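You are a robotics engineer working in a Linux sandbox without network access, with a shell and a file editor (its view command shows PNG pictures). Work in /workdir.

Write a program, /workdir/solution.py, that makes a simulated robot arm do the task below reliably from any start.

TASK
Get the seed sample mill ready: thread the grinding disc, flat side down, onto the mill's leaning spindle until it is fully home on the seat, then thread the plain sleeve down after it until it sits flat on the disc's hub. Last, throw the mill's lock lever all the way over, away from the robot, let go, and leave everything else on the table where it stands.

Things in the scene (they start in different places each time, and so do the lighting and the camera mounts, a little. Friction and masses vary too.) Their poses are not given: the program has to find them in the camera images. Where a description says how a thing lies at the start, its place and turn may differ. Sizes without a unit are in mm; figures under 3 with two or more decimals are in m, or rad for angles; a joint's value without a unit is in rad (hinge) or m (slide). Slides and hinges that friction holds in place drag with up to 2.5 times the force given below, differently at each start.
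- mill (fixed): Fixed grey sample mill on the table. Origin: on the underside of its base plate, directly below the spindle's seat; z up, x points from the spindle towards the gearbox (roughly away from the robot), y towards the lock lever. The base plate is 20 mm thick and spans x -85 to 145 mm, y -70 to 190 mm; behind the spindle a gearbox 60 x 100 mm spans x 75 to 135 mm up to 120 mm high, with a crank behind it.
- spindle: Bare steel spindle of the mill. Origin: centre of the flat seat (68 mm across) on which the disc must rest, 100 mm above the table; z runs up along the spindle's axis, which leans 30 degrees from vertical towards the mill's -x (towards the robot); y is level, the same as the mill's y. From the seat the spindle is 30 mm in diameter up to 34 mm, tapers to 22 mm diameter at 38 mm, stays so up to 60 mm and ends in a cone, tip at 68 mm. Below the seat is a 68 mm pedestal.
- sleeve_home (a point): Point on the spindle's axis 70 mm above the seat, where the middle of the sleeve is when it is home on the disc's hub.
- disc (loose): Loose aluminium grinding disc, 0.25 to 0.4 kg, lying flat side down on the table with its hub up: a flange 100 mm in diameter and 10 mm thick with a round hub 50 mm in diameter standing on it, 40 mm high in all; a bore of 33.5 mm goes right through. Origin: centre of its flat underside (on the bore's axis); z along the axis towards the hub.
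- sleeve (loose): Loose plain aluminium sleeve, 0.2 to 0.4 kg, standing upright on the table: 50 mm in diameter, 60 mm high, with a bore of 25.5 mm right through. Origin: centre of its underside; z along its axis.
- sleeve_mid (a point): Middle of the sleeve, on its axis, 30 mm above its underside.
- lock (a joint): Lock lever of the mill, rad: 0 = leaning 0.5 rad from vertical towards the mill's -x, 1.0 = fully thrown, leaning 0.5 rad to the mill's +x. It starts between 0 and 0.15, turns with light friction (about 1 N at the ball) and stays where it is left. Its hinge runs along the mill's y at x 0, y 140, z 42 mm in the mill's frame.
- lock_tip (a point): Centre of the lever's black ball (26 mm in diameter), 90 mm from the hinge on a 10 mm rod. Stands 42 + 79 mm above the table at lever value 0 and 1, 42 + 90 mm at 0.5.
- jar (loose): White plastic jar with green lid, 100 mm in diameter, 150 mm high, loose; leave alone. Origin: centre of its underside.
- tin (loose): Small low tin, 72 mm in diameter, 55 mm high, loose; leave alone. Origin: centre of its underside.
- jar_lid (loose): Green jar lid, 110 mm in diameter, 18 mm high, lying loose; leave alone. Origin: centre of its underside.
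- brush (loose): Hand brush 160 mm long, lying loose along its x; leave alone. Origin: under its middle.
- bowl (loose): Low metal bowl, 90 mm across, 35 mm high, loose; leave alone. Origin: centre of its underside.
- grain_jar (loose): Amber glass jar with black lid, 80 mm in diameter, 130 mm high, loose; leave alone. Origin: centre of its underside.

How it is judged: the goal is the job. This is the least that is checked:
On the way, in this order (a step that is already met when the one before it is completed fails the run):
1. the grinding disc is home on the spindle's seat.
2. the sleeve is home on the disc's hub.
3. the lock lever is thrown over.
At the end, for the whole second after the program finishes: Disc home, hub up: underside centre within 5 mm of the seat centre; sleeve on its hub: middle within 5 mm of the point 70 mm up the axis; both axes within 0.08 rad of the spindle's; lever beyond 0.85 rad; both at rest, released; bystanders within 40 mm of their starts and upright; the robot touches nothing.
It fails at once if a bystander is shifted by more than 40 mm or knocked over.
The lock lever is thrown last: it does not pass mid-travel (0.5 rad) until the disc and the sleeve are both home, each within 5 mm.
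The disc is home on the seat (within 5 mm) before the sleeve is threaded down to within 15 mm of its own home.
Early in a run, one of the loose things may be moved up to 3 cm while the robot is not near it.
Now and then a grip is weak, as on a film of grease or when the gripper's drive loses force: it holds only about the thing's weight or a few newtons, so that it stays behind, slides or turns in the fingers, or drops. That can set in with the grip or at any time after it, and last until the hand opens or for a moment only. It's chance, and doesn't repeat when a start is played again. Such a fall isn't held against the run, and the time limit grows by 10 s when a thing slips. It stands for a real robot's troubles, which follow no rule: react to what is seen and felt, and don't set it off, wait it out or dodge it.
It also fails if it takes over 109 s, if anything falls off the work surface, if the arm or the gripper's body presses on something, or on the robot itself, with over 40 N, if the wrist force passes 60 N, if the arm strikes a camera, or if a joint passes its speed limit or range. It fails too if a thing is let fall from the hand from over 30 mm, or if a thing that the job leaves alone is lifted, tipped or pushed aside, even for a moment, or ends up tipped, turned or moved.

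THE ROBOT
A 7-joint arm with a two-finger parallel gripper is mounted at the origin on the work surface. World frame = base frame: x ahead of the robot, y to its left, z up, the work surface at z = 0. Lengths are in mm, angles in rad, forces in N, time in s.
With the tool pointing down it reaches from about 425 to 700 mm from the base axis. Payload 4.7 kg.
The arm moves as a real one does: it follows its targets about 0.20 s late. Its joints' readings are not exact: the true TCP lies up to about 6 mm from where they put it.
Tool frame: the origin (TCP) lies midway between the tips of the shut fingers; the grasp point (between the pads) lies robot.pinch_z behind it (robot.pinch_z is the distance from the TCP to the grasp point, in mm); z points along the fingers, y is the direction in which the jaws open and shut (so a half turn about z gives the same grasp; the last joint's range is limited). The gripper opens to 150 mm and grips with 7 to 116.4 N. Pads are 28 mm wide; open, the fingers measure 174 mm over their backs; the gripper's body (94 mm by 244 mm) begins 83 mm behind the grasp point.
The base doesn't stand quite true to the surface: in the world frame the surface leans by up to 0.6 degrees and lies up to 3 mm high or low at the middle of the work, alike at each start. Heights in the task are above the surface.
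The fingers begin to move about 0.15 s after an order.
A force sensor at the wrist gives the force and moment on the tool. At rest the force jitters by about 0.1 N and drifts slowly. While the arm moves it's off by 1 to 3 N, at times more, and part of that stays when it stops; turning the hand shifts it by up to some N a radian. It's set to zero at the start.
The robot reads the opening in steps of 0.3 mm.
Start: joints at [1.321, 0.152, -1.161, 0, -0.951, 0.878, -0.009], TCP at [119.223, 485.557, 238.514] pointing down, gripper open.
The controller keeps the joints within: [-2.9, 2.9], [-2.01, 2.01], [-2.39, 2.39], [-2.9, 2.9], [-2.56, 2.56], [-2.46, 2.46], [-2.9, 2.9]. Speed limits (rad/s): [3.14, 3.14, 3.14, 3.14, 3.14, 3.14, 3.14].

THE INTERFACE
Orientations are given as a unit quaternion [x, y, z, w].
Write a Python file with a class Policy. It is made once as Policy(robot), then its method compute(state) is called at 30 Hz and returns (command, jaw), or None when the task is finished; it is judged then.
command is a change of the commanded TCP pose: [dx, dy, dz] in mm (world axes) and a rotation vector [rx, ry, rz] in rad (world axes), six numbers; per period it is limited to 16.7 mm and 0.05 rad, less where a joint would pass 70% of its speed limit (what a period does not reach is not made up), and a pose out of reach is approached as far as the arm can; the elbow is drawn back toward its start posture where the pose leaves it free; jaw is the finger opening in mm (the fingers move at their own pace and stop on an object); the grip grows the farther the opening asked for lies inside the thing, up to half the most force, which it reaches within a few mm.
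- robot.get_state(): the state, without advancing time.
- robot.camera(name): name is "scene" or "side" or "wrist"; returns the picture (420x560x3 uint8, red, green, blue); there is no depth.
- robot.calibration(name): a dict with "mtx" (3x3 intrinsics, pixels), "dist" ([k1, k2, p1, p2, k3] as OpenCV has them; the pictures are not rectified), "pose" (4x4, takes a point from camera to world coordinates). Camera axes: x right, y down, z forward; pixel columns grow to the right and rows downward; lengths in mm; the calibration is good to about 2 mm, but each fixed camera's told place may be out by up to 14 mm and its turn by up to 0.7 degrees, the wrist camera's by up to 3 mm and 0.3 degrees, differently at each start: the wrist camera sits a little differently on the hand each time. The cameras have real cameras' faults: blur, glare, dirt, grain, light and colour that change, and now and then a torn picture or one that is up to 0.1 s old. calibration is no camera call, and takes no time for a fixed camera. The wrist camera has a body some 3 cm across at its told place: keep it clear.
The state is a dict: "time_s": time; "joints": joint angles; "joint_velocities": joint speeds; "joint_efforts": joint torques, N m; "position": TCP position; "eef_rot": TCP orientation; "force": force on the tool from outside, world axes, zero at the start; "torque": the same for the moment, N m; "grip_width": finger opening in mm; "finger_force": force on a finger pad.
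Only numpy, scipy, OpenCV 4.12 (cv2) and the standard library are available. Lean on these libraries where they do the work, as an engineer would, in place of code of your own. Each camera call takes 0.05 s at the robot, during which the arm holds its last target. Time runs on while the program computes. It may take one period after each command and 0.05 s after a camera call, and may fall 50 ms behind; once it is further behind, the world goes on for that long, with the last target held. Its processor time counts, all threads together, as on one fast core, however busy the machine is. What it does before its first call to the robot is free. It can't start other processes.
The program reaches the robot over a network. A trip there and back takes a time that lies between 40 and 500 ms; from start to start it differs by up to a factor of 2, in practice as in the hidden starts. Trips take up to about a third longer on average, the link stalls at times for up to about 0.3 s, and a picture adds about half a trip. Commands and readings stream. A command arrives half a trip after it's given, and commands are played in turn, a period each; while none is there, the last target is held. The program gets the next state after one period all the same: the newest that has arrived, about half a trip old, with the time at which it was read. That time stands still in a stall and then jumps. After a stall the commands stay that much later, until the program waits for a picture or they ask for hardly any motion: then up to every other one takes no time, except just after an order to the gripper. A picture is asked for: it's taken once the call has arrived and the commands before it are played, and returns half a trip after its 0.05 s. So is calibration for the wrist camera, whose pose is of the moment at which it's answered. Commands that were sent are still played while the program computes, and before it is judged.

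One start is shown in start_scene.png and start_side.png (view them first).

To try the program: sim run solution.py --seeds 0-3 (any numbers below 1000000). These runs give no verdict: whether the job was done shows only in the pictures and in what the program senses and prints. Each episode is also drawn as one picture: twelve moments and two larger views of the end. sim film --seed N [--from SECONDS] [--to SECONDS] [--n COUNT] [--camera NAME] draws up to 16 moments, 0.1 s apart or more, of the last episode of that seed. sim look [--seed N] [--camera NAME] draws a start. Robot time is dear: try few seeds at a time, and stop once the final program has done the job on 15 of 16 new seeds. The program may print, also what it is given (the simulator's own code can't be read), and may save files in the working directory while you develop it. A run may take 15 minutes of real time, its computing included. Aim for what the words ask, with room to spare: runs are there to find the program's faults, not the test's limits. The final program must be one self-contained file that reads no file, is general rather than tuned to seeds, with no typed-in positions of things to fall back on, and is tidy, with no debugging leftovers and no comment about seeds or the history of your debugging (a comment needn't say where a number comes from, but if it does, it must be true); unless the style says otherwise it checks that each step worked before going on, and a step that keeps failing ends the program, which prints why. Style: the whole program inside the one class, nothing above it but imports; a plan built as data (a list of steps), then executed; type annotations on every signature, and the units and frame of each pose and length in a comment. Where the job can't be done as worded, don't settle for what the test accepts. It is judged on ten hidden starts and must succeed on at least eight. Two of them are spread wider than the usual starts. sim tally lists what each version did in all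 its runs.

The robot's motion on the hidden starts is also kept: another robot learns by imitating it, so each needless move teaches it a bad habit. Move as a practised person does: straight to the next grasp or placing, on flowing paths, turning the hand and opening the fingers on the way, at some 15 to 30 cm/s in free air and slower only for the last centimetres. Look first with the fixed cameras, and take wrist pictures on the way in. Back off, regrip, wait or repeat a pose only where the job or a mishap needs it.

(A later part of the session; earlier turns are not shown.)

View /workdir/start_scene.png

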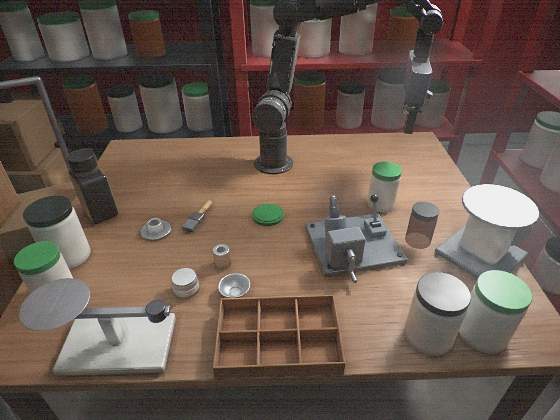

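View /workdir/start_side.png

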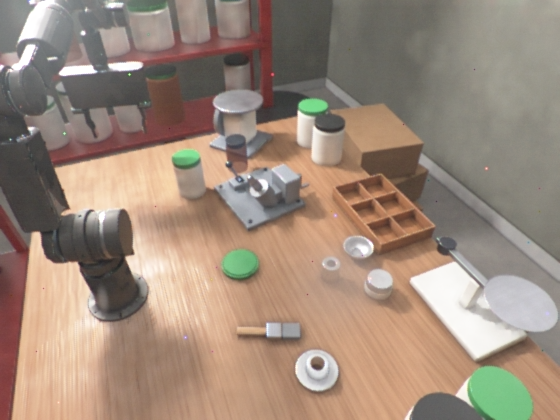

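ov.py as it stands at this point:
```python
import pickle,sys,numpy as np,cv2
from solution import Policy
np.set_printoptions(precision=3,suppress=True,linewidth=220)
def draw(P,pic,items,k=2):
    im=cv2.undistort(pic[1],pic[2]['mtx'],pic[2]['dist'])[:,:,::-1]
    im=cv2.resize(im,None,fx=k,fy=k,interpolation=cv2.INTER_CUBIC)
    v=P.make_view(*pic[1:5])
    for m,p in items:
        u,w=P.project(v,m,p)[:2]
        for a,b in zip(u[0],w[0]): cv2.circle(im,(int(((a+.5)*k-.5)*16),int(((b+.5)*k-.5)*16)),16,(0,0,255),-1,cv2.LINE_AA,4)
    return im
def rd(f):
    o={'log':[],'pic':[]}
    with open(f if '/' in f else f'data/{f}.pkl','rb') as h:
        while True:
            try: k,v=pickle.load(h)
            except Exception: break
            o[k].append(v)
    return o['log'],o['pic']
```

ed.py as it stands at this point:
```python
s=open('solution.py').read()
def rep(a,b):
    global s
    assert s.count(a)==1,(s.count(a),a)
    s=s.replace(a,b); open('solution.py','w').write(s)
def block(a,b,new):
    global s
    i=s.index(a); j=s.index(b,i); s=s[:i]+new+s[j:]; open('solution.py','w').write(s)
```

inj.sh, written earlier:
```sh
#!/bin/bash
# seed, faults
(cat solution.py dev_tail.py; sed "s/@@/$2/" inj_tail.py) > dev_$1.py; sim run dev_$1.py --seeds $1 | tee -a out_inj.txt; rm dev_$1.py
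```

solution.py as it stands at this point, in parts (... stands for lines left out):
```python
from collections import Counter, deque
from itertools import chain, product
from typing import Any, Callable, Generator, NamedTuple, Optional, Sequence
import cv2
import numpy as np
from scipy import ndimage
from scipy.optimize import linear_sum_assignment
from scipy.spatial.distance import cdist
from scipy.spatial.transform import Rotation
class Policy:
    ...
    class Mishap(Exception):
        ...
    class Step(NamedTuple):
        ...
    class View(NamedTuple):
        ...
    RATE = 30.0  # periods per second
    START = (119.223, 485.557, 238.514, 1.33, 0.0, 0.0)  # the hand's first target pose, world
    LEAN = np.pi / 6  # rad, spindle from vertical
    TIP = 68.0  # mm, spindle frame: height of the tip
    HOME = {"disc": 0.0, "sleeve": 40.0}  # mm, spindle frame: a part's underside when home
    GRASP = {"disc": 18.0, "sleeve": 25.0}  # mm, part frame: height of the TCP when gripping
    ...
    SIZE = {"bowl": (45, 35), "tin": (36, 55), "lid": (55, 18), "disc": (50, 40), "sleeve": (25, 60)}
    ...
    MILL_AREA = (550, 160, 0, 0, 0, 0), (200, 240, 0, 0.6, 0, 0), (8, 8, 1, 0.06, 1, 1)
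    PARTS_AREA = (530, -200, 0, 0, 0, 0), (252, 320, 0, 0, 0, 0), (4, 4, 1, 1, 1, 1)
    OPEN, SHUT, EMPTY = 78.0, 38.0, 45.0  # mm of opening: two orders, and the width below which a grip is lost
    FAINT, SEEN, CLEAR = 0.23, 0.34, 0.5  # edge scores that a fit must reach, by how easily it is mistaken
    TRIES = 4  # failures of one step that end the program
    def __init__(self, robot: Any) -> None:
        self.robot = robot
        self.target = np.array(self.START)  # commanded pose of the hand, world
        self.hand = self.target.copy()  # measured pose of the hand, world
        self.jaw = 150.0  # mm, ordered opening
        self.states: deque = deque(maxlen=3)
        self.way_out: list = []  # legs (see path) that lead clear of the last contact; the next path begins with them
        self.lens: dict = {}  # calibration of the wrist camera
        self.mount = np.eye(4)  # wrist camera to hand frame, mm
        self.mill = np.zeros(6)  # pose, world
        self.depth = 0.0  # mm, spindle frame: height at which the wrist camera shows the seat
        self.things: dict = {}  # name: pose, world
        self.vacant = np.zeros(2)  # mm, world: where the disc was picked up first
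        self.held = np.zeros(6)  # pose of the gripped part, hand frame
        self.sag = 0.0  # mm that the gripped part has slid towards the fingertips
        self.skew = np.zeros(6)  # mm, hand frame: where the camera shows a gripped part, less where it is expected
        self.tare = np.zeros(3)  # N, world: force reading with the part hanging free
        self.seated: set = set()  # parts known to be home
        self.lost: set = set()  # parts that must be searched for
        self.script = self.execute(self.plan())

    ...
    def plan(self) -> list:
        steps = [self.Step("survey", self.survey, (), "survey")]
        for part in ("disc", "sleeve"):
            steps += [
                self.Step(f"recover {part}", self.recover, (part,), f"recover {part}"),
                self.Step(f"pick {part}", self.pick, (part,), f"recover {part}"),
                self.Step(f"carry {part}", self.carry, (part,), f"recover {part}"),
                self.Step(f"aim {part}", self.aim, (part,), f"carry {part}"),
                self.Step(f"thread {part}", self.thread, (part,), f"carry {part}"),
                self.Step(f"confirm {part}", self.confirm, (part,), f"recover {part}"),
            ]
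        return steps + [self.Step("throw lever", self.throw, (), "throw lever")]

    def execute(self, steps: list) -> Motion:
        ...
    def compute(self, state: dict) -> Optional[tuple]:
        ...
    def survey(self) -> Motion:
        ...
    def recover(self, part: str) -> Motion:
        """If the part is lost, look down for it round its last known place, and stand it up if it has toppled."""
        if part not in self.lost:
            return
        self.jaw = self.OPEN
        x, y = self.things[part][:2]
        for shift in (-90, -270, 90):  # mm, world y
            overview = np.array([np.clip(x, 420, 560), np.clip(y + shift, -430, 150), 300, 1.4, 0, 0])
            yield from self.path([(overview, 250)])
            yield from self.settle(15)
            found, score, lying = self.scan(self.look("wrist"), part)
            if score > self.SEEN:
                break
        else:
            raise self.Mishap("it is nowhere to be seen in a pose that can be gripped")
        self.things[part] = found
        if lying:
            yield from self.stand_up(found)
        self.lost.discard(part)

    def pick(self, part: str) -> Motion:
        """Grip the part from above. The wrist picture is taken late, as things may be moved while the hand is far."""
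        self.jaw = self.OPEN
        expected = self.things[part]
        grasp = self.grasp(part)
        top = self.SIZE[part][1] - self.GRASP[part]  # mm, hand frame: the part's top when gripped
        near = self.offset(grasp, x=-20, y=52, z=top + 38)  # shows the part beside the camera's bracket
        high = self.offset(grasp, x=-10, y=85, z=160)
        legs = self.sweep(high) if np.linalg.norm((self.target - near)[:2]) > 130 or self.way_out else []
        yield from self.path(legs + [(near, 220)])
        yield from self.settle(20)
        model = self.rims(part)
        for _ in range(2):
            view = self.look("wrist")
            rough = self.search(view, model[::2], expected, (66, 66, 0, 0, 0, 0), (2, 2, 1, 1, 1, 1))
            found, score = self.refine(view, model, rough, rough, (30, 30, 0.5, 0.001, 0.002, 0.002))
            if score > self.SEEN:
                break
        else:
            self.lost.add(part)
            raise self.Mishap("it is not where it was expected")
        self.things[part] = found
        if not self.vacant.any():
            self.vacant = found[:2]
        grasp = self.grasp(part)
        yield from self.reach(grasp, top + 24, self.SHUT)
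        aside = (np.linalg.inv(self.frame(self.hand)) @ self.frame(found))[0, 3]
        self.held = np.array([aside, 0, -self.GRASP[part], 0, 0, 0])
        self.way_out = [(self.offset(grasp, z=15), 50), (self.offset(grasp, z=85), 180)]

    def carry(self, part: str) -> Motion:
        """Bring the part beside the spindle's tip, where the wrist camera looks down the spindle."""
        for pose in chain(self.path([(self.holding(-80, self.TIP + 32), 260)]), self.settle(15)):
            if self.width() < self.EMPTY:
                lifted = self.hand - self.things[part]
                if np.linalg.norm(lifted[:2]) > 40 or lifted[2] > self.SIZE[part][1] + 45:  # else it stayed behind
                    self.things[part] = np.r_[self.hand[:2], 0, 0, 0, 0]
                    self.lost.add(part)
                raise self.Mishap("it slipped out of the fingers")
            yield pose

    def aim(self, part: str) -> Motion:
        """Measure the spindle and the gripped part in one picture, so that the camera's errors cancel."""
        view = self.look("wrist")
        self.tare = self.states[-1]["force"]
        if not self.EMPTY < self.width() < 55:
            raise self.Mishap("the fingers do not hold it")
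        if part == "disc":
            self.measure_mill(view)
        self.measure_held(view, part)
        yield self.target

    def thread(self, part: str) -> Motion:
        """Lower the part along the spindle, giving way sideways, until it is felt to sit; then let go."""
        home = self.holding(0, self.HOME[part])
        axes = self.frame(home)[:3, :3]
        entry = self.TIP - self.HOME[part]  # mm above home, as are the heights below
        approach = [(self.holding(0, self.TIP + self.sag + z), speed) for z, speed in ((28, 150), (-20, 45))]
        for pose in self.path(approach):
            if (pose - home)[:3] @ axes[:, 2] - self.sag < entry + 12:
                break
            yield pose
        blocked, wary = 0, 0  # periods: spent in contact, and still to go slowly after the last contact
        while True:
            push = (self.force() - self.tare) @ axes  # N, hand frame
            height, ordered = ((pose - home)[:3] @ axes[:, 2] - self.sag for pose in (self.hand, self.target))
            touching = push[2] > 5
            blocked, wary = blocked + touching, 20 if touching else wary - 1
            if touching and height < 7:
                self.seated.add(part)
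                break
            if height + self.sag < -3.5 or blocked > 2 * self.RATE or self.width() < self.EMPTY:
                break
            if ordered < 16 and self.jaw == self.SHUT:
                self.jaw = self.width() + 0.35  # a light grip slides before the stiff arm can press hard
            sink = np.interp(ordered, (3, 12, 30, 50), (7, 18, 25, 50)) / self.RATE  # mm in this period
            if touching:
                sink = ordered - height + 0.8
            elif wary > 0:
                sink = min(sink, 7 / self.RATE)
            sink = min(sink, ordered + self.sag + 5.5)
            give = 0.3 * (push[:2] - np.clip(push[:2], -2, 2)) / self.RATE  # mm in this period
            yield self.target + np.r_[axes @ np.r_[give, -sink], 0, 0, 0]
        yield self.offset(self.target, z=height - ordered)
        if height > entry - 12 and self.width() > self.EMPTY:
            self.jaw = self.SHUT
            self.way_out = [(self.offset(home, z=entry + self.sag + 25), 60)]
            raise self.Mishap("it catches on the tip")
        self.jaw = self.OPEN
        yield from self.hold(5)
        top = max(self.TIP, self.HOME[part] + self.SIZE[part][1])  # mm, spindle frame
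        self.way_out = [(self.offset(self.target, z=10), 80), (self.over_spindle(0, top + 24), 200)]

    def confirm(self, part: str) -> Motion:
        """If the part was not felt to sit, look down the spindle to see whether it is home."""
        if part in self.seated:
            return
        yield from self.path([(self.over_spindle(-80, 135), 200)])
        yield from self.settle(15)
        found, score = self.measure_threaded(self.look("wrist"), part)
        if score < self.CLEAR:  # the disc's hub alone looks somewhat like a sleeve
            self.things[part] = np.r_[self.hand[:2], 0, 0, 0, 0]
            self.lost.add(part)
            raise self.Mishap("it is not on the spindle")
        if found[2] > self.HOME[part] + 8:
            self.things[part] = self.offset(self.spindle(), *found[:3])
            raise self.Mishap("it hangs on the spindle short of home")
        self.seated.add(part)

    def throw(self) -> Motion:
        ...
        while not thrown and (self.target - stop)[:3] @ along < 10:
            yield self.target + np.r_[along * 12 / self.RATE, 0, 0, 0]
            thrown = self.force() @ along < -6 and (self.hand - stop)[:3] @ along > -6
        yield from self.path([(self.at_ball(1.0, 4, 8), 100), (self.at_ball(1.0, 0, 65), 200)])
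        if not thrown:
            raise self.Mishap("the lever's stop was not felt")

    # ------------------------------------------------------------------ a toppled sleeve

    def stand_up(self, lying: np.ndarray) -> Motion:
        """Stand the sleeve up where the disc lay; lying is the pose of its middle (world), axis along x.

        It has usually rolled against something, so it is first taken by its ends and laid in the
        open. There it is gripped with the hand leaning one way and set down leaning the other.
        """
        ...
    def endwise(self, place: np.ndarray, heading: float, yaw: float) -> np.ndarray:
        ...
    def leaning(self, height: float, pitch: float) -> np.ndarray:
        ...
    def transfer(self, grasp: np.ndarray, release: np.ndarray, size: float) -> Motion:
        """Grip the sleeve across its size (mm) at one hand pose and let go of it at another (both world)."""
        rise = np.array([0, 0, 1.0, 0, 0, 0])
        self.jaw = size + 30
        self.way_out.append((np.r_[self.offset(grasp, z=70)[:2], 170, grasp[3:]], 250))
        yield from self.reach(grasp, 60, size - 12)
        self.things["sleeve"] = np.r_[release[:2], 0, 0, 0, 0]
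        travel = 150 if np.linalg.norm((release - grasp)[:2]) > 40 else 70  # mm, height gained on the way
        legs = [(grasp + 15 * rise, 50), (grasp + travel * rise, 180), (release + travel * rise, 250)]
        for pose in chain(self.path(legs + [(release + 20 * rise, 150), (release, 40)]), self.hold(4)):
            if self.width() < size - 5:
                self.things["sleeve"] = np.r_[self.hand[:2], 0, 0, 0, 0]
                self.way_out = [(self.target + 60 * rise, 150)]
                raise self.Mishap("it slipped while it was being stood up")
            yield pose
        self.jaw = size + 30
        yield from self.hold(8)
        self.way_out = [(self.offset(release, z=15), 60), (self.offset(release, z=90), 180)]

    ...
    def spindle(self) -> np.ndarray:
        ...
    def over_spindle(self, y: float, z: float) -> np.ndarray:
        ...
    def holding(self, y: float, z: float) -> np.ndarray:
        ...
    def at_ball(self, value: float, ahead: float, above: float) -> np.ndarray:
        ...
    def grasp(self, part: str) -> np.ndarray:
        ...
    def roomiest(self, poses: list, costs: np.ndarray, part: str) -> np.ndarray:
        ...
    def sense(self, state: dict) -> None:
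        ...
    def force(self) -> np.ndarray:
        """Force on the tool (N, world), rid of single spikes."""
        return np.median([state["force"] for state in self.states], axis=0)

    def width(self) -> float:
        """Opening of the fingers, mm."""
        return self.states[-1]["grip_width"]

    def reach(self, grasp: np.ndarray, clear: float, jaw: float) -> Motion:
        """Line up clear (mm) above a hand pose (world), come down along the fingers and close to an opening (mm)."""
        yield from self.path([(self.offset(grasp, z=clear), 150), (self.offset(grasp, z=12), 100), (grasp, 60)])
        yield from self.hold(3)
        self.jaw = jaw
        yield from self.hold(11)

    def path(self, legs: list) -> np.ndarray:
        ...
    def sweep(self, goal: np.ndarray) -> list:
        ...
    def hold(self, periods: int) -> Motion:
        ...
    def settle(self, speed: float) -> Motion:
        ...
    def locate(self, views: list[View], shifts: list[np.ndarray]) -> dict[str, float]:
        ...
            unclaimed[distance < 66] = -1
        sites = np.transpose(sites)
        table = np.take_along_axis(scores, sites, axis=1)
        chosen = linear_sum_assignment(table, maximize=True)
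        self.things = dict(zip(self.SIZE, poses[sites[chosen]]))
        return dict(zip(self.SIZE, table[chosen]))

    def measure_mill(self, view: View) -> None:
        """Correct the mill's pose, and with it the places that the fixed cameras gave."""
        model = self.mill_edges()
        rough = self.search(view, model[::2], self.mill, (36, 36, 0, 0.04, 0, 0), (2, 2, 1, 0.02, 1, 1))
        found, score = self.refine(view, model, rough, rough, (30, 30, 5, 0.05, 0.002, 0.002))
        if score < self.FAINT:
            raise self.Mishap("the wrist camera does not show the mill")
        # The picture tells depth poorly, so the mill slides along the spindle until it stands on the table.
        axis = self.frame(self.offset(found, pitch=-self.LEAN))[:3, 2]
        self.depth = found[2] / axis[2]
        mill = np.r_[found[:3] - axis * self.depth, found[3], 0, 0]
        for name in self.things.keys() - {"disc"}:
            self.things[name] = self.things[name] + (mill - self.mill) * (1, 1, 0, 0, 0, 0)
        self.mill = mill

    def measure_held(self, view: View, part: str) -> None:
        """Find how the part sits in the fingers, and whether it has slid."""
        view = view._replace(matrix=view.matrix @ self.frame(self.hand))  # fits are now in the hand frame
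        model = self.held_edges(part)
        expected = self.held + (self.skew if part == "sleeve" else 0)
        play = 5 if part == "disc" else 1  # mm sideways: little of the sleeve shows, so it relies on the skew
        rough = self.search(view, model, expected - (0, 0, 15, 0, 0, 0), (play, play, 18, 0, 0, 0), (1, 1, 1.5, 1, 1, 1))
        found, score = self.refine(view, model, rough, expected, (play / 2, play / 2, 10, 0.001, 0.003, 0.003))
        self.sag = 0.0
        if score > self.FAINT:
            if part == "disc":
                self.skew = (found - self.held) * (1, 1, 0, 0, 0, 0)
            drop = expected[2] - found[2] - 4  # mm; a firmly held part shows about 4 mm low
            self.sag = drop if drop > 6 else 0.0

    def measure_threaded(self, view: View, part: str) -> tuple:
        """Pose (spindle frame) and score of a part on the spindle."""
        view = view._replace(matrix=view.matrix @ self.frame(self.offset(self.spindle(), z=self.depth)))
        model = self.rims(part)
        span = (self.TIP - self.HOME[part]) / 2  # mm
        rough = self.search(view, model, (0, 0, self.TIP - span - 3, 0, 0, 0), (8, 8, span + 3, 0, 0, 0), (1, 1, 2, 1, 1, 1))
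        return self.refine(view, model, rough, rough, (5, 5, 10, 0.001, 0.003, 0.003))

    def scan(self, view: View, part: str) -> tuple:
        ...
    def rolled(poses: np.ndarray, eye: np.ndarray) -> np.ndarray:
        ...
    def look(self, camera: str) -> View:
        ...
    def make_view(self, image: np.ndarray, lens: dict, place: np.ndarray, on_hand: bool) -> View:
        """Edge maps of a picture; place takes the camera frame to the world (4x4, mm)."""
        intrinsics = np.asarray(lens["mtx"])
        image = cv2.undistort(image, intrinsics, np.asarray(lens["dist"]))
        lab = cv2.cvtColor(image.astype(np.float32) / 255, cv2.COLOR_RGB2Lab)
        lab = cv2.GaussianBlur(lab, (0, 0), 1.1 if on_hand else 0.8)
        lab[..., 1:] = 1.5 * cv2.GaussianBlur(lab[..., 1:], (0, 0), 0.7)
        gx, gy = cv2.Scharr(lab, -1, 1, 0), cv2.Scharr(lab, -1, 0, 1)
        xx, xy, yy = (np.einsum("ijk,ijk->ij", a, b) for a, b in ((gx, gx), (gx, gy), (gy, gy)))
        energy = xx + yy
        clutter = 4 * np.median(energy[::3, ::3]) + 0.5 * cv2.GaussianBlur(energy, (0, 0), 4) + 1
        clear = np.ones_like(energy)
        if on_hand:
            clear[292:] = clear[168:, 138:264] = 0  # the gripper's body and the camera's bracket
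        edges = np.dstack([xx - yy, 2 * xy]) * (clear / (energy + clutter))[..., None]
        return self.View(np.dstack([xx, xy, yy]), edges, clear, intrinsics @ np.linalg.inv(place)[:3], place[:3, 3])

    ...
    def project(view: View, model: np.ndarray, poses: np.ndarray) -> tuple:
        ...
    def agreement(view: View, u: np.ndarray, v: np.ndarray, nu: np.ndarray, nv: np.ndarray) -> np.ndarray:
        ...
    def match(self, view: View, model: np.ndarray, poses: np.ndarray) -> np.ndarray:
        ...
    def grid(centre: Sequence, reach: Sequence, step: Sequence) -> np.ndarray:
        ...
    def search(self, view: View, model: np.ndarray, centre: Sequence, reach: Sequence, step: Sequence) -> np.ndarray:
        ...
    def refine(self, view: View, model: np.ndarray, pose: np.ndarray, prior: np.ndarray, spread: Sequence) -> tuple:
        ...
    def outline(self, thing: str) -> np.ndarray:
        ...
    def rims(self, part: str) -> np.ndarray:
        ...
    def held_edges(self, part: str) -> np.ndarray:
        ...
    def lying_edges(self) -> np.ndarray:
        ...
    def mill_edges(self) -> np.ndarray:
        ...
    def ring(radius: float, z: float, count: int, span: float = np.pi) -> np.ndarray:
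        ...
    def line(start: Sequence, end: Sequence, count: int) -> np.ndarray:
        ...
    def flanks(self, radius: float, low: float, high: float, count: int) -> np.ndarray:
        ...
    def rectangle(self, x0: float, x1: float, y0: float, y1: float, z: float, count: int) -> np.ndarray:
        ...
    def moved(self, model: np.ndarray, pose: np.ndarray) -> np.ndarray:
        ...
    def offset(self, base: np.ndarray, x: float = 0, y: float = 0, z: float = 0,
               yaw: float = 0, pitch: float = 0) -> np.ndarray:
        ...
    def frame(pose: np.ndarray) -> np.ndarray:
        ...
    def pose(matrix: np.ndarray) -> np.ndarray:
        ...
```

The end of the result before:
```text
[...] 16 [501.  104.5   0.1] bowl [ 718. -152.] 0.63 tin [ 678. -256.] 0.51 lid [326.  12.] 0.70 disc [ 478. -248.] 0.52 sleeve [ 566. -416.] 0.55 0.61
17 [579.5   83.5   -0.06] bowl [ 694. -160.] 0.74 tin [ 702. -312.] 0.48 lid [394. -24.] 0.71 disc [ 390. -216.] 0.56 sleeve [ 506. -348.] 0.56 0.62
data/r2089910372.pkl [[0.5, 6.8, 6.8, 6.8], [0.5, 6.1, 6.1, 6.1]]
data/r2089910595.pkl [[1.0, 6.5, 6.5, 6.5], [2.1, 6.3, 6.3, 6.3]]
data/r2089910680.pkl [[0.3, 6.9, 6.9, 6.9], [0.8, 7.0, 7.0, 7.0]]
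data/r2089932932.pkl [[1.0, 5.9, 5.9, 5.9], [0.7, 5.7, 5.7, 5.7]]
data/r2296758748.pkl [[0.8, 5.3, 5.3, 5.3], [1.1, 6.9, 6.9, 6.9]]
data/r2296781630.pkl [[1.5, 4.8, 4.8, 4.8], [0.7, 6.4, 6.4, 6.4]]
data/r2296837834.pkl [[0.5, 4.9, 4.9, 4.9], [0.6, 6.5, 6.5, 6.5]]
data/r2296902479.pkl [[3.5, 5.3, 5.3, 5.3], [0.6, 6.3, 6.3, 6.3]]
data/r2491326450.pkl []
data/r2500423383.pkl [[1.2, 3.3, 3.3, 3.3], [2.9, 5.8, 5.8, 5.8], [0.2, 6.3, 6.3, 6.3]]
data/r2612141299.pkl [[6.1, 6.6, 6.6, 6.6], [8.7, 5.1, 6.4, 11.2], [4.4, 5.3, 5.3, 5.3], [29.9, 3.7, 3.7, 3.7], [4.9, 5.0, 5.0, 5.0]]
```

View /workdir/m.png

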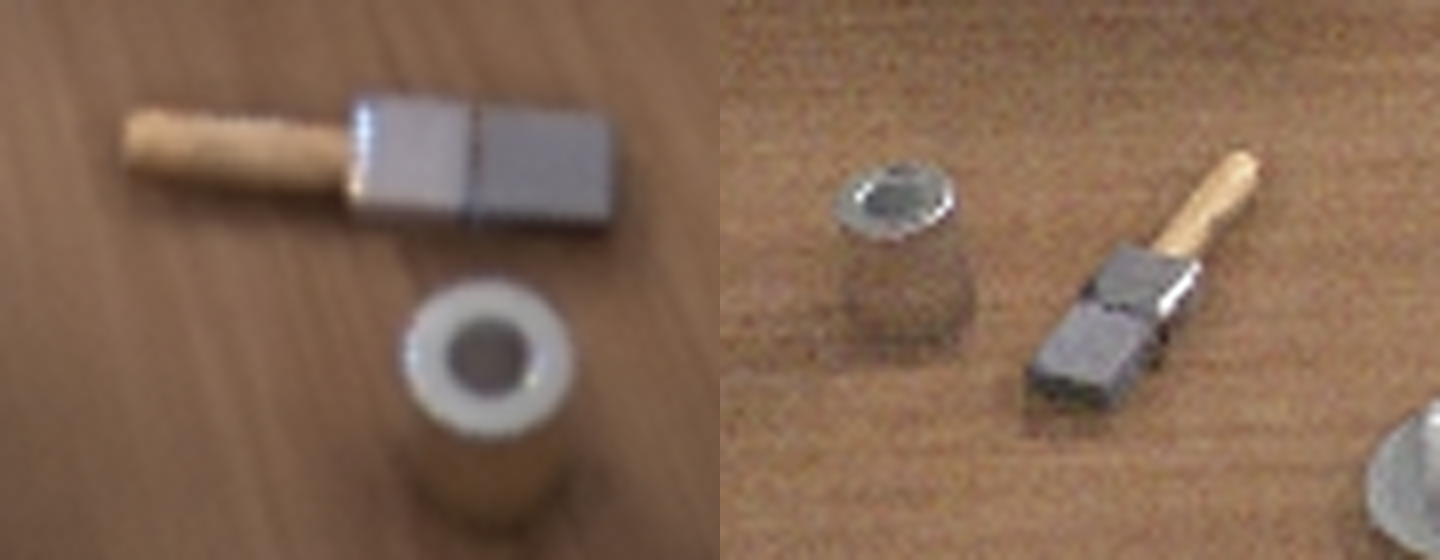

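```bash
cd /workdir; (./inj.sh 11 "{'disc':('slide',30,4,1.15),'sleeve':('slide',35,4,1.15)}" > o1 &  ./inj.sh 12 "{'disc':('thread',76,60,4),'sleeve':('thread',36,60,4)}" > o2 & ./inj.sh 15 "{'sleeve':('drop',70,8,3)}" > o3 & wait); cat o1 o2 o3
```

```text
seed 11: ran (35.53 s, 0.8 s of it while the program computed)
  peaks (forces smoothed over 0.04 s; joint_speed as a share of its limit): {'wrist_N': 26.72, 'joint_speed': 0.4}
  printed:
    data/r2934456491.pkl
    1.4 survey [453.5  237.5   -0.23] {'bowl': array([ 686., -184.]), 'tin': array([ 702., -340.]), 'lid': array([382.,  12.]), 'disc': array([ 506., -184.]), 'sleeve': array([ 590., -344.])}
    6.1 pick [ 506.32 -205.24   -0.1     0.      0.     -0.  ] 0.35
    9.0 INJECT disc ('slide', 30, 4, 1.15) [ 498.12 -181.07  108.54]
    9.4 WEAK DRIVE 2.1673280774848536
    11.6 measure_mill [458.78 229.32  -4.57  -0.25   0.    -0.  ] 0.55
    11.6 measure_held [  0.63  -1.38 -28.58   0.     0.     0.  ] 0.54
    16.0 thread disc True end [-0.09 -0.1  12.7  -0.84  0.53  6.23 16.18] maxlat 2.0 ax on way 13.6 peak 13.6
    20.2 pick [ 584.72 -341.5    -0.07    0.     -0.      0.  ] 0.53
    23.2 INJECT sleeve ('slide', 35, 4, 1.15) [ 559.3  -279.68  121.76]
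    26.3 measure_held [ -0.6   -1.38 -24.77  -0.     0.     0.  ] 0.5
    29.8 thread sleeve True end [ 0.74 -0.43  7.03 -0.12  2.54 17.72 13.23] maxlat 4.2 ax on way 25.7 peak 25.7
    34.0 lever [ -1.39 -11.2 ]
    Done: the disc and the sleeve are home and the lever is thrown.
seed 11 drawn, picture: /workdir/pics/film_36_11.png
1 run
seed 12: ran (43.36 s, 0.73 s of it while the program computed)
  peaks (forces smoothed over 0.04 s; joint_speed as a share of its limit): {'wrist_N': 54.98, 'joint_speed': 0.38}
  printed:
    data/r2934578773.pkl
    1.6 survey [555.5   90.     0.22] {'bowl': array([ 694., -124.]), 'tin': array([ 678., -324.]), 'lid': array([330., -24.]), 'disc': array([578., -88.]), 'sleeve': array([ 474., -412.])}
    6.4 pick [588.84 -85.9   -0.2    0.     0.    -0.  ] 0.46
    11.2 measure_mill [548.12  88.56  -6.52   0.2    0.     0.  ] 0.56
    11.2 measure_held [ -1.62  -0.48 -21.66   0.    -0.     0.  ] 0.58
    12.5 INJECT disc ('thread', 76, 60, 4)
    16.6 thread disc False end [-0.21  0.02 -3.32  0.26 -1.6   2.44  0.  ] maxlat 2.2 ax on way 3.0 peak 3.0
    18.9 measure_threaded [-1.85 -0.44 -4.1   0.    0.   -0.  ] 0.64
    22.4 pick [ 459.58 -416.62   -0.07    0.      0.      0.  ] 0.54
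    28.1 measure_held [ -1.21  -0.52 -35.69  -0.     0.     0.  ] 0.68
    29.6 INJECT sleeve ('thread', 36, 60, 4)
    34.9 thread sleeve False end [ 0.13  0.35 -3.44  0.13 -0.52  2.88  0.41] maxlat 14.7 ax on way 6.3 peak 6.3
    37.0 measure_threaded [-0.3  -1.78 44.56  0.    0.   -0.  ] 0.61
    41.8 lever [  3.8  -12.61]
    Done: the disc and the sleeve are home and the lever is thrown.
seed 12 drawn, picture: /workdir/pics/film_37_12.png
1 run
seed 15: ran (53.53 s, 0.79 s of it while the program computed)
  peaks (forces smoothed over 0.04 s; joint_speed as a share of its limit): {'wrist_N': 26.22, 'joint_speed': 0.37}
  printed:
    data/r2934423650.pkl
    1.3 survey [552.   238.5   -0.23] {'bowl': array([670.,   8.]), 'tin': array([ 702., -280.]), 'lid': array([382.,  40.]), 'disc': array([ 622., -124.]), 'sleeve': array([ 434., -284.])}
    5.8 pick [ 603.58 -146.52   -0.13    0.      0.      0.  ] 0.38
    11.1 measure_mill [548.84 234.94  -7.79  -0.24   0.    -0.  ] 0.6
    11.1 measure_held [ -1.3    2.19 -23.45   0.    -0.     0.  ] 0.51
    16.0 thread disc True end [ 0.32 -0.06  1.22 -0.6  -1.82  5.78  2.45] maxlat 2.7 ax on way 0.5 peak 7.4
    20.1 pick [ 424.63 -284.31   -0.05    0.      0.      0.  ] 0.59
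    24.4 INJECT sleeve ('drop', 70, 8, 3) [457.52  73.78 187.66]
    25.7 measure_held [ -0.76   2.18 -44.07   0.     0.     0.  ] 0.02
    thread sleeve: it catches on the tip
    32.4 measure_held [ -0.93   2.21 -16.72   0.    -0.     0.  ] 0.18
    thread sleeve: it catches on the tip
    38.2 measure_held [ -0.76   2.18 -44.15   0.     0.     0.  ] 0.01
    45.4 thread sleeve False end [-0.71 -4.3  11.66  1.1   5.09  7.8   3.08] maxlat 7.7 ax on way 12.9 peak 12.9
    47.3 measure_threaded [ 1.05 -1.46 35.19 -0.   -0.    0.  ] 0.62
    52.1 lever [  5.5  -11.66]
    Done: the disc and the sleeve are home and the lever is thrown.
seed 15 drawn, picture: /workdir/pics/film_35_15.png
1 run
```

```bash
cd /workdir; python3 -c "
from ov import *
a=rd('r2934456491')[1];log,b=rd('r2934578773');c=rd('r2934423650')[1]
ims=[q[1][:,:,::-1] for q in (a[2],c[2],a[5],b[-1],c[5],c[6],c[7],c[8])]+[cv2.resize(cv2.imread('pics/film_37_12.png')[700:1000,700:1100],(560,420))]
cv2.imwrite('m.png',np.vstack([np.hstack(ims[k:k+3]) for k in range(0,9,3)]))
for l in log:
  if np.linalg.norm(l[0]['force'])>17: print(l[0]['time_s'],l[1][:3],l[2][:3],l[0]['force'],round(l[0]['grip_width'],1),l[3],l[0]['finger_force'])
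"; sim film --seed 12 --from 29.5 --to 37 --n 12 --camera side
```

View /workdir/m.png

```text
30.5917 [497.668  79.625 181.242] [498.832  79.833 182.849] [-9.799 -1.938 16.501] 53.7 49.943 8.148838273004912
30.6333 [497.76   79.644 181.079] [498.949  79.857 182.7  ] [-14.291  -2.447  21.778] 53.7 49.943 11.59179016656708
30.6667 [497.825  79.657 180.961] [499.052  79.82  182.598] [-17.652  -2.205  25.883] 53.7 49.943 14.188438463456805
30.6917 [497.867  79.666 180.866] [499.139  79.746 182.518] [-19.895  -2.934  28.587] 53.7 49.943 15.836296214401955
30.6917 [497.853  79.663 180.857] [499.139  79.746 182.518] [-19.895  -2.934  28.587] 53.7 49.943 15.836296214401955
30.7167 [497.899  79.672 180.743] [499.248  79.679 182.432] [-22.096  -3.404  31.64 ] 53.7 49.943 17.80784942151513
30.75 [497.951  79.683 180.61 ] [499.318  79.703 182.31 ] [-25.715  -4.052  35.664] 53.7 49.943 20.29201615776401
30.825 [497.991  79.691 180.473] [499.451  79.724 182.227] [-29.46   -4.336  38.936] 53.7 49.943 22.85286002434061
30.8583 [497.932  79.679 180.478] [499.455  79.734 182.27 ] [-28.99   -4.325  37.797] 53.7 49.943 22.326116185097362
30.8917 [497.882  79.669 180.462] [499.466  79.741 182.291] [-30.131  -4.831  38.27 ] 53.7 49.943 22.716888334070973
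30.9333 [497.836  79.659 180.428] [499.481  79.742 182.292] [-31.84   -5.08   40.155] 53.7 49.943 23.571016652658727
30.9667 [497.857  79.663 180.263] [499.554  79.755 182.158] [-36.911  -5.964  46.492] 53.7 49.943 28.13163136714138
30.9917 [497.992  79.691 179.919] [500.045  79.737 182.009] [-33.346  -5.647  45.216] 53.7 49.943 29.488829505862668
31.025 [498.156  79.724 179.525] [500.351  79.682 181.686] [-32.244  -4.349  40.162] 53.7 49.943 26.554898356989725
picture: /workdir/pics/part_3_12.png
```

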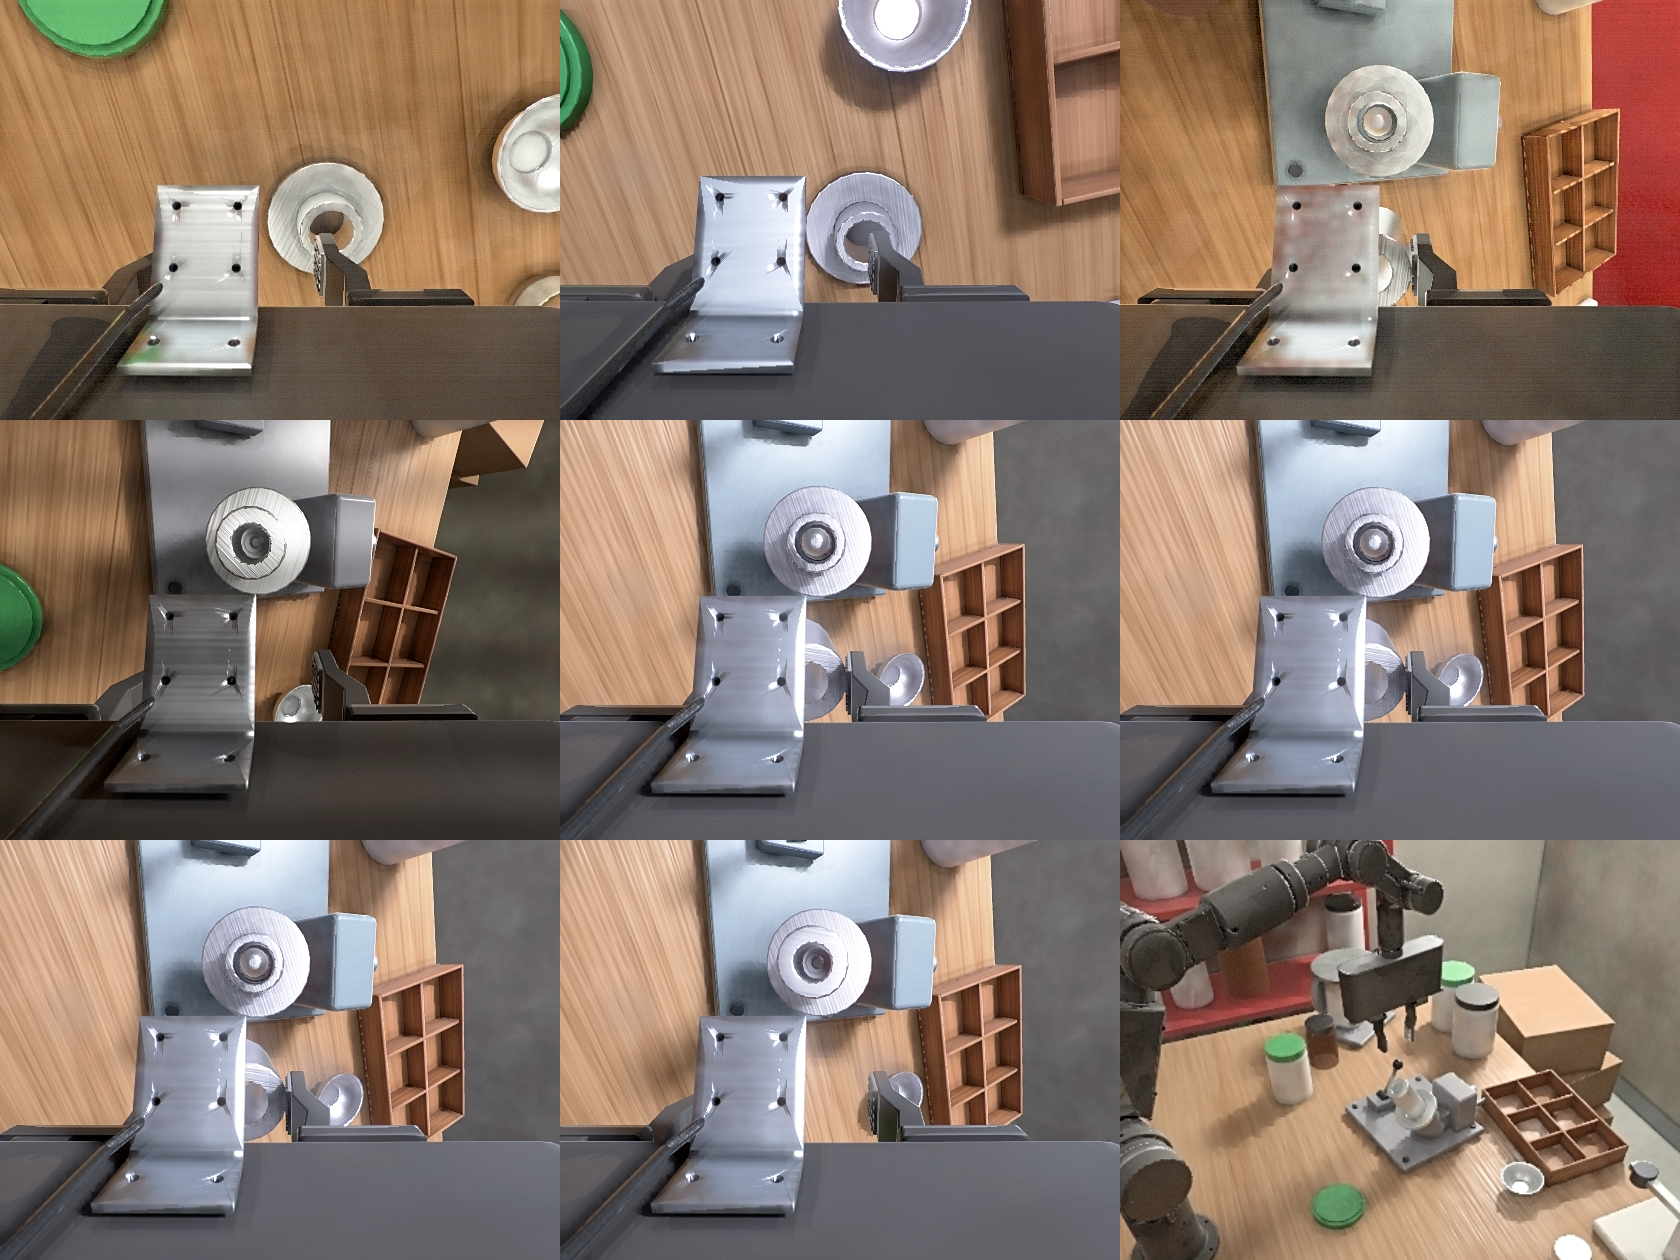

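View /workdir/pics/part_3_12.png

```bash
cd /workdir; python3 - <<'E'
from ed import *
rep('''self.aim, (part,), f"carry {part}")''','''self.aim, (part,), f"recover {part}")''')
rep('''self.thread, (part,), f"carry {part}")''','''self.thread, (part,), f"recover {part}")''')
rep('''        """If the part is lost, look down for it round its last known place, and stand it up if it has toppled."""
''','''        """After a mishap, get the part standing at a known place: put it back, or search for it and stand it up."""
        if self.jaw == self.SHUT and self.width() > self.EMPTY:
            yield from self.put_back(part)
''')
rep('''        self.lost: set = set()  # parts that must be searched for
''','''        self.lost: set = set()  # parts that must be searched for
        self.regripped: set = set()  # parts that have been put back for a fresh grip
''')
rep('''                    self.things[part] = np.r_[self.hand[:2], 0, 0, 0, 0]
                    self.lost.add(part)
''','''                    self.lose(part)
''')
rep('''            self.things[part] = np.r_[self.hand[:2], 0, 0, 0, 0]
            self.lost.add(part)
''','''            self.lose(part)
''')
rep('''                self.things["sleeve"] = np.r_[self.hand[:2], 0, 0, 0, 0]
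''','''                self.lose("sleeve")
''')
block('''        view = self.look("wrist")
        self.tare''','''    def thread(''','''        for _ in range(2):
            view = self.look("wrist")
            self.tare = self.states[-1]["force"]
            if self.width() < self.EMPTY:
                self.lose(part)
                raise self.Mishap("it slipped out of the fingers")
            if part == "disc" and not self.measure_mill(view):
                fault = "the wrist camera does not show the mill"
            elif not self.measure_held(view, part) and part not in self.regripped:
                fault = "it sits askew in the fingers"
            else:
                return
            yield self.target
        raise self.Mishap(fault)

''')
rep("def measure_mill(self, view: View) -> None:","def measure_mill(self, view: View) -> bool:")
rep('''"""Correct the mill's pose, and with it the places that the fixed cameras gave."""''','''"""Correct the mill's pose, and with it the places that the fixed cameras gave; tells whether it was seen."""''')
rep('''            raise self.Mishap("the wrist camera does not show the mill")
''','''            return False
''')
rep('''        self.mill = mill
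''','''        self.mill = mill
        return True
''')
rep("def measure_held(self, view: View, part: str) -> None:","def measure_held(self, view: View, part: str) -> bool:")
rep('"""Find how the part sits in the fingers, and whether it has slid."""','"""Find how the part sits in the fingers; tells whether it sits well enough to be threaded."""')
block('''        self.sag = 0.0
        if score''','''    def measure_threaded''','''        if score < self.FAINT:
            return False
        if part == "disc":
            self.skew = (found - self.held) * (1, 1, 0, 0, 0, 0)
        drop = expected[2] - found[2] - 4  # mm; a firmly held part shows about 4 mm low
        self.sag = drop if drop > 6 else 0.0
        return self.sag < 16

''')
rep('''        self.held = np.array([aside, 0, -self.GRASP[part], 0, 0, 0])
''','''        self.held, self.sag = np.array([aside, 0, -self.GRASP[part], 0, 0, 0]), 0.0
''')
rep("    # ------------------------------------------------------------------ a toppled sleeve\n",'''    # ------------------------------------------------------------------ mishaps

    def lose(self, part: str) -> None:
        """Note that the part has fallen somewhere below the hand."""
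        self.things[part] = np.r_[self.hand[:2], 0, 0, 0, 0]
        self.lost.add(part)

    def put_back(self, part: str) -> Motion:
        """Set the gripped part down where the disc lay, feeling for the table, as the part may hang low."""
        self.things[part] = np.r_[self.vacant, 0, 0, 0, 0]
        self.regripped.add(part)
        down = self.grasp(part)
        yield from self.path([(self.offset(down, z=120), 220), (self.offset(down, z=50), 120),
                              (self.offset(down, z=32), 40)])
        while self.target[2] > down[2] and self.width() > self.EMPTY:
            if self.target[2] < down[2] + 25 and self.jaw == self.SHUT:
                self.ease_grip()
            if self.hand[2] < down[2] + 34 and (self.force() - self.tare)[2] > 6:
                yield np.r_[self.target[:2], self.hand[2], self.target[3:]]
                break
            yield self.offset(self.target, z=-12 / self.RATE)
        self.jaw = self.OPEN
        yield from self.hold(8)
        self.way_out = [(self.offset(down, z=self.SIZE[part][1] + 10), 120)]
''')
rep("self.jaw = self.width() + 0.35  # a light grip slides before the stiff arm can press hard","self.ease_grip()")
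rep("    def reach(",'''    def ease_grip(self) -> None:
        """Hold lightly, so that the part slides in the fingers before the stiff arm can press it hard."""
        self.jaw = self.width() + 0.3

    def reach(''')
rep("(3, 12, 30, 50), (7, 18, 25, 50)","(3, 10, 32, 55), (7, 16, 16, 50)")
rep("self.HOME[part] + 8:","self.HOME[part] + 12:")
rep("x=-20, y=52, z=top + 38","x=-30, y=52, z=top + 38")
rep("x=-10, y=85, z=160","x=-20, y=85, z=160")
rep('''        legs = self.sweep(high) if np.linalg.norm((self.target - near)[:2]) > 130 or self.way_out else []
''','''        far = np.linalg.norm((self.target - near)[:2]) > 130 or self.target[2] > near[2] + 50
        legs = self.sweep(high) if far else []
''')
rep('''            clear[292:] = clear[168:, 138:264] = 0  # the gripper's body and the camera's bracket
''','''            finger = round(241 + 0.85 * self.width())  # column at which the nearer finger begins
            clear[292:] = clear[168:, 138:264] = clear[226:, finger:finger + 58] = 0  # body, camera bracket, finger
''')
E
cat > t7.py <<'E'
from ov import *
import glob
class R: pinch_z=11.5
for f in sorted(glob.glob('data/r[12]*.pkl')):
    log,p=rd(f); P=Policy(R); P.things={}; row=f
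    if not p or len(p[0])<9: continue
    ref=P.refine; o=[]
    P.refine=lambda *a:(o.append(ref(*a)),o[-1])[1]
    for q in p:
        if q[8]=='aim':
            P.states.append({'grip_width':49.3}); v=P.make_view(*q[1:5]); P.hand=q[5]; P.held=q[7].copy(); part='disc' if q[7][2]==-18 else 'sleeve'
            P.sag=0; ok=P.measure_held(v,part); row+=f' | {part} {np.round(o[-1][0][:3]-q[7][:3],1)} {o[-1][1]:.2f} {ok} {P.sag:.0f}'
        if q[8]=='pick' and q[5][2]<110:
            P.states.append({'grip_width':78}); v=P.make_view(*q[1:5]); part='disc' if q[5][2]<90 else 'sleeve'
            e=np.r_[P.offset(q[5],20,-52)[:2],0,0,0,0]; m=P.rims(part); ro=P.search(v,m[::2],e,(66,66,0,0,0,0),(2,2,1,1,1,1)); row+=f' pick {ref(v,m,ro,ro,(30,30,.5,.001,.002,.002))[1]:.2f}'
    print(row)
E
python3 t7.py
```

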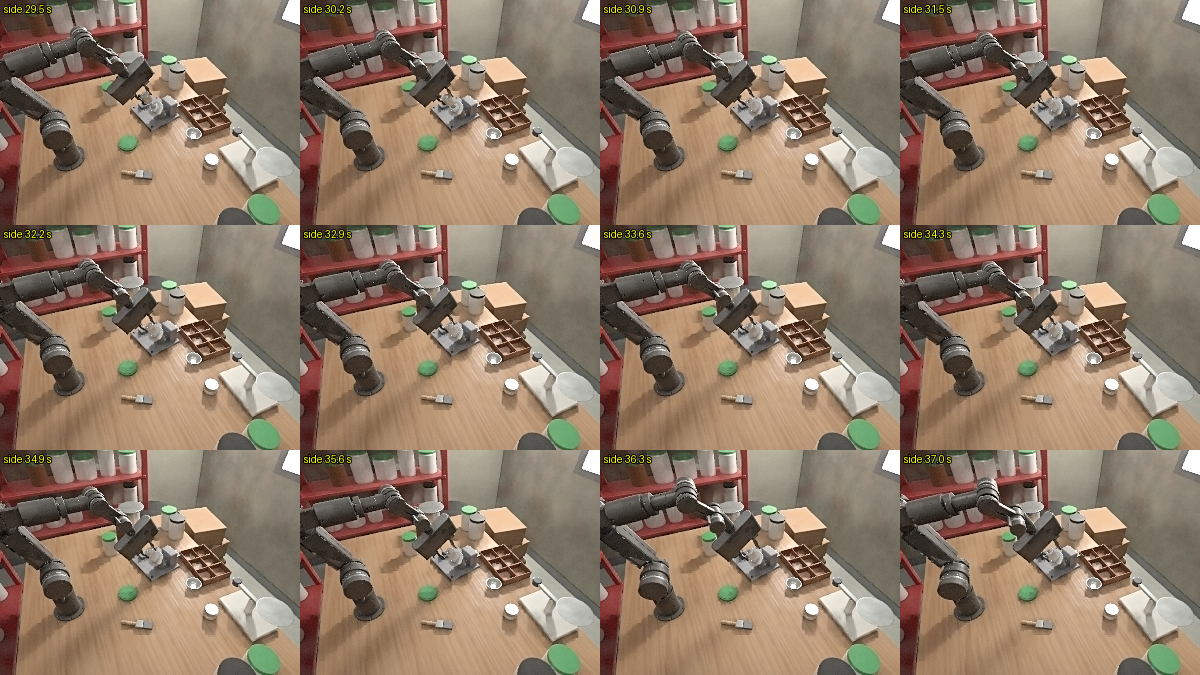

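```text
data/r2089910372.pkl | disc [-0.2 -0.7 -4.6] 0.53 True 0 | sleeve [-0.2 -0.6 -6.5] 0.64 True 0
data/r2089910595.pkl | disc [-0.2 -0.7 -5.1] 0.52 True 0 | sleeve [-0.2 -0.7 -4.1] 0.54 True 0
data/r2089910680.pkl | disc [-1.4  0.6 -2.1] 0.41 True 0 | sleeve [-1.3  0.7 -6.6] 0.68 True 0
data/r2089932932.pkl | disc [-0.6 -0.9 -2. ] 0.42 True 0 | sleeve [-0.6 -0.8 -1.6] 0.60 True 0
data/r2296758748.pkl
data/r2296781630.pkl
data/r2296837834.pkl
data/r2296902479.pkl
data/r2491326450.pkl
data/r2500423383.pkl | disc [-0.3 -1.7 -6.1] 0.52 True 0 | sleeve [-0.4 -1.7  0.8] 0.54 True 0
data/r2612141299.pkl pick 0.51 pick 0.48 | disc [-1.  -1.3  2.1] 0.38 True 0 pick 0.56 pick 0.60 | sleeve [-1.  -1.3 -3.8] 0.51 True 0
data/r2934423650.pkl pick 0.51 | disc [-1.   1.8 -4. ] 0.50 True 0 pick 0.66 | sleeve [ -0.9   1.8 -20.1] 0.00 False 0 | sleeve [ -0.9   1.8 -20.2] 0.00 False 0 | sleeve [ -0.9   1.8 -20.2] 0.00 False 0
data/r2934456491.pkl pick 0.48 | disc [  0.7  -1.4 -10.5] 0.56 True 6 pick 0.59 | sleeve [ 0.7 -1.4  0.3] 0.48 True 0
data/r2934578773.pkl pick 0.58 | disc [-0.9 -0.6 -2.9] 0.56 True 0 pick 0.64 | sleeve [-0.8 -0.6 -9.9] 0.70 True 0
```

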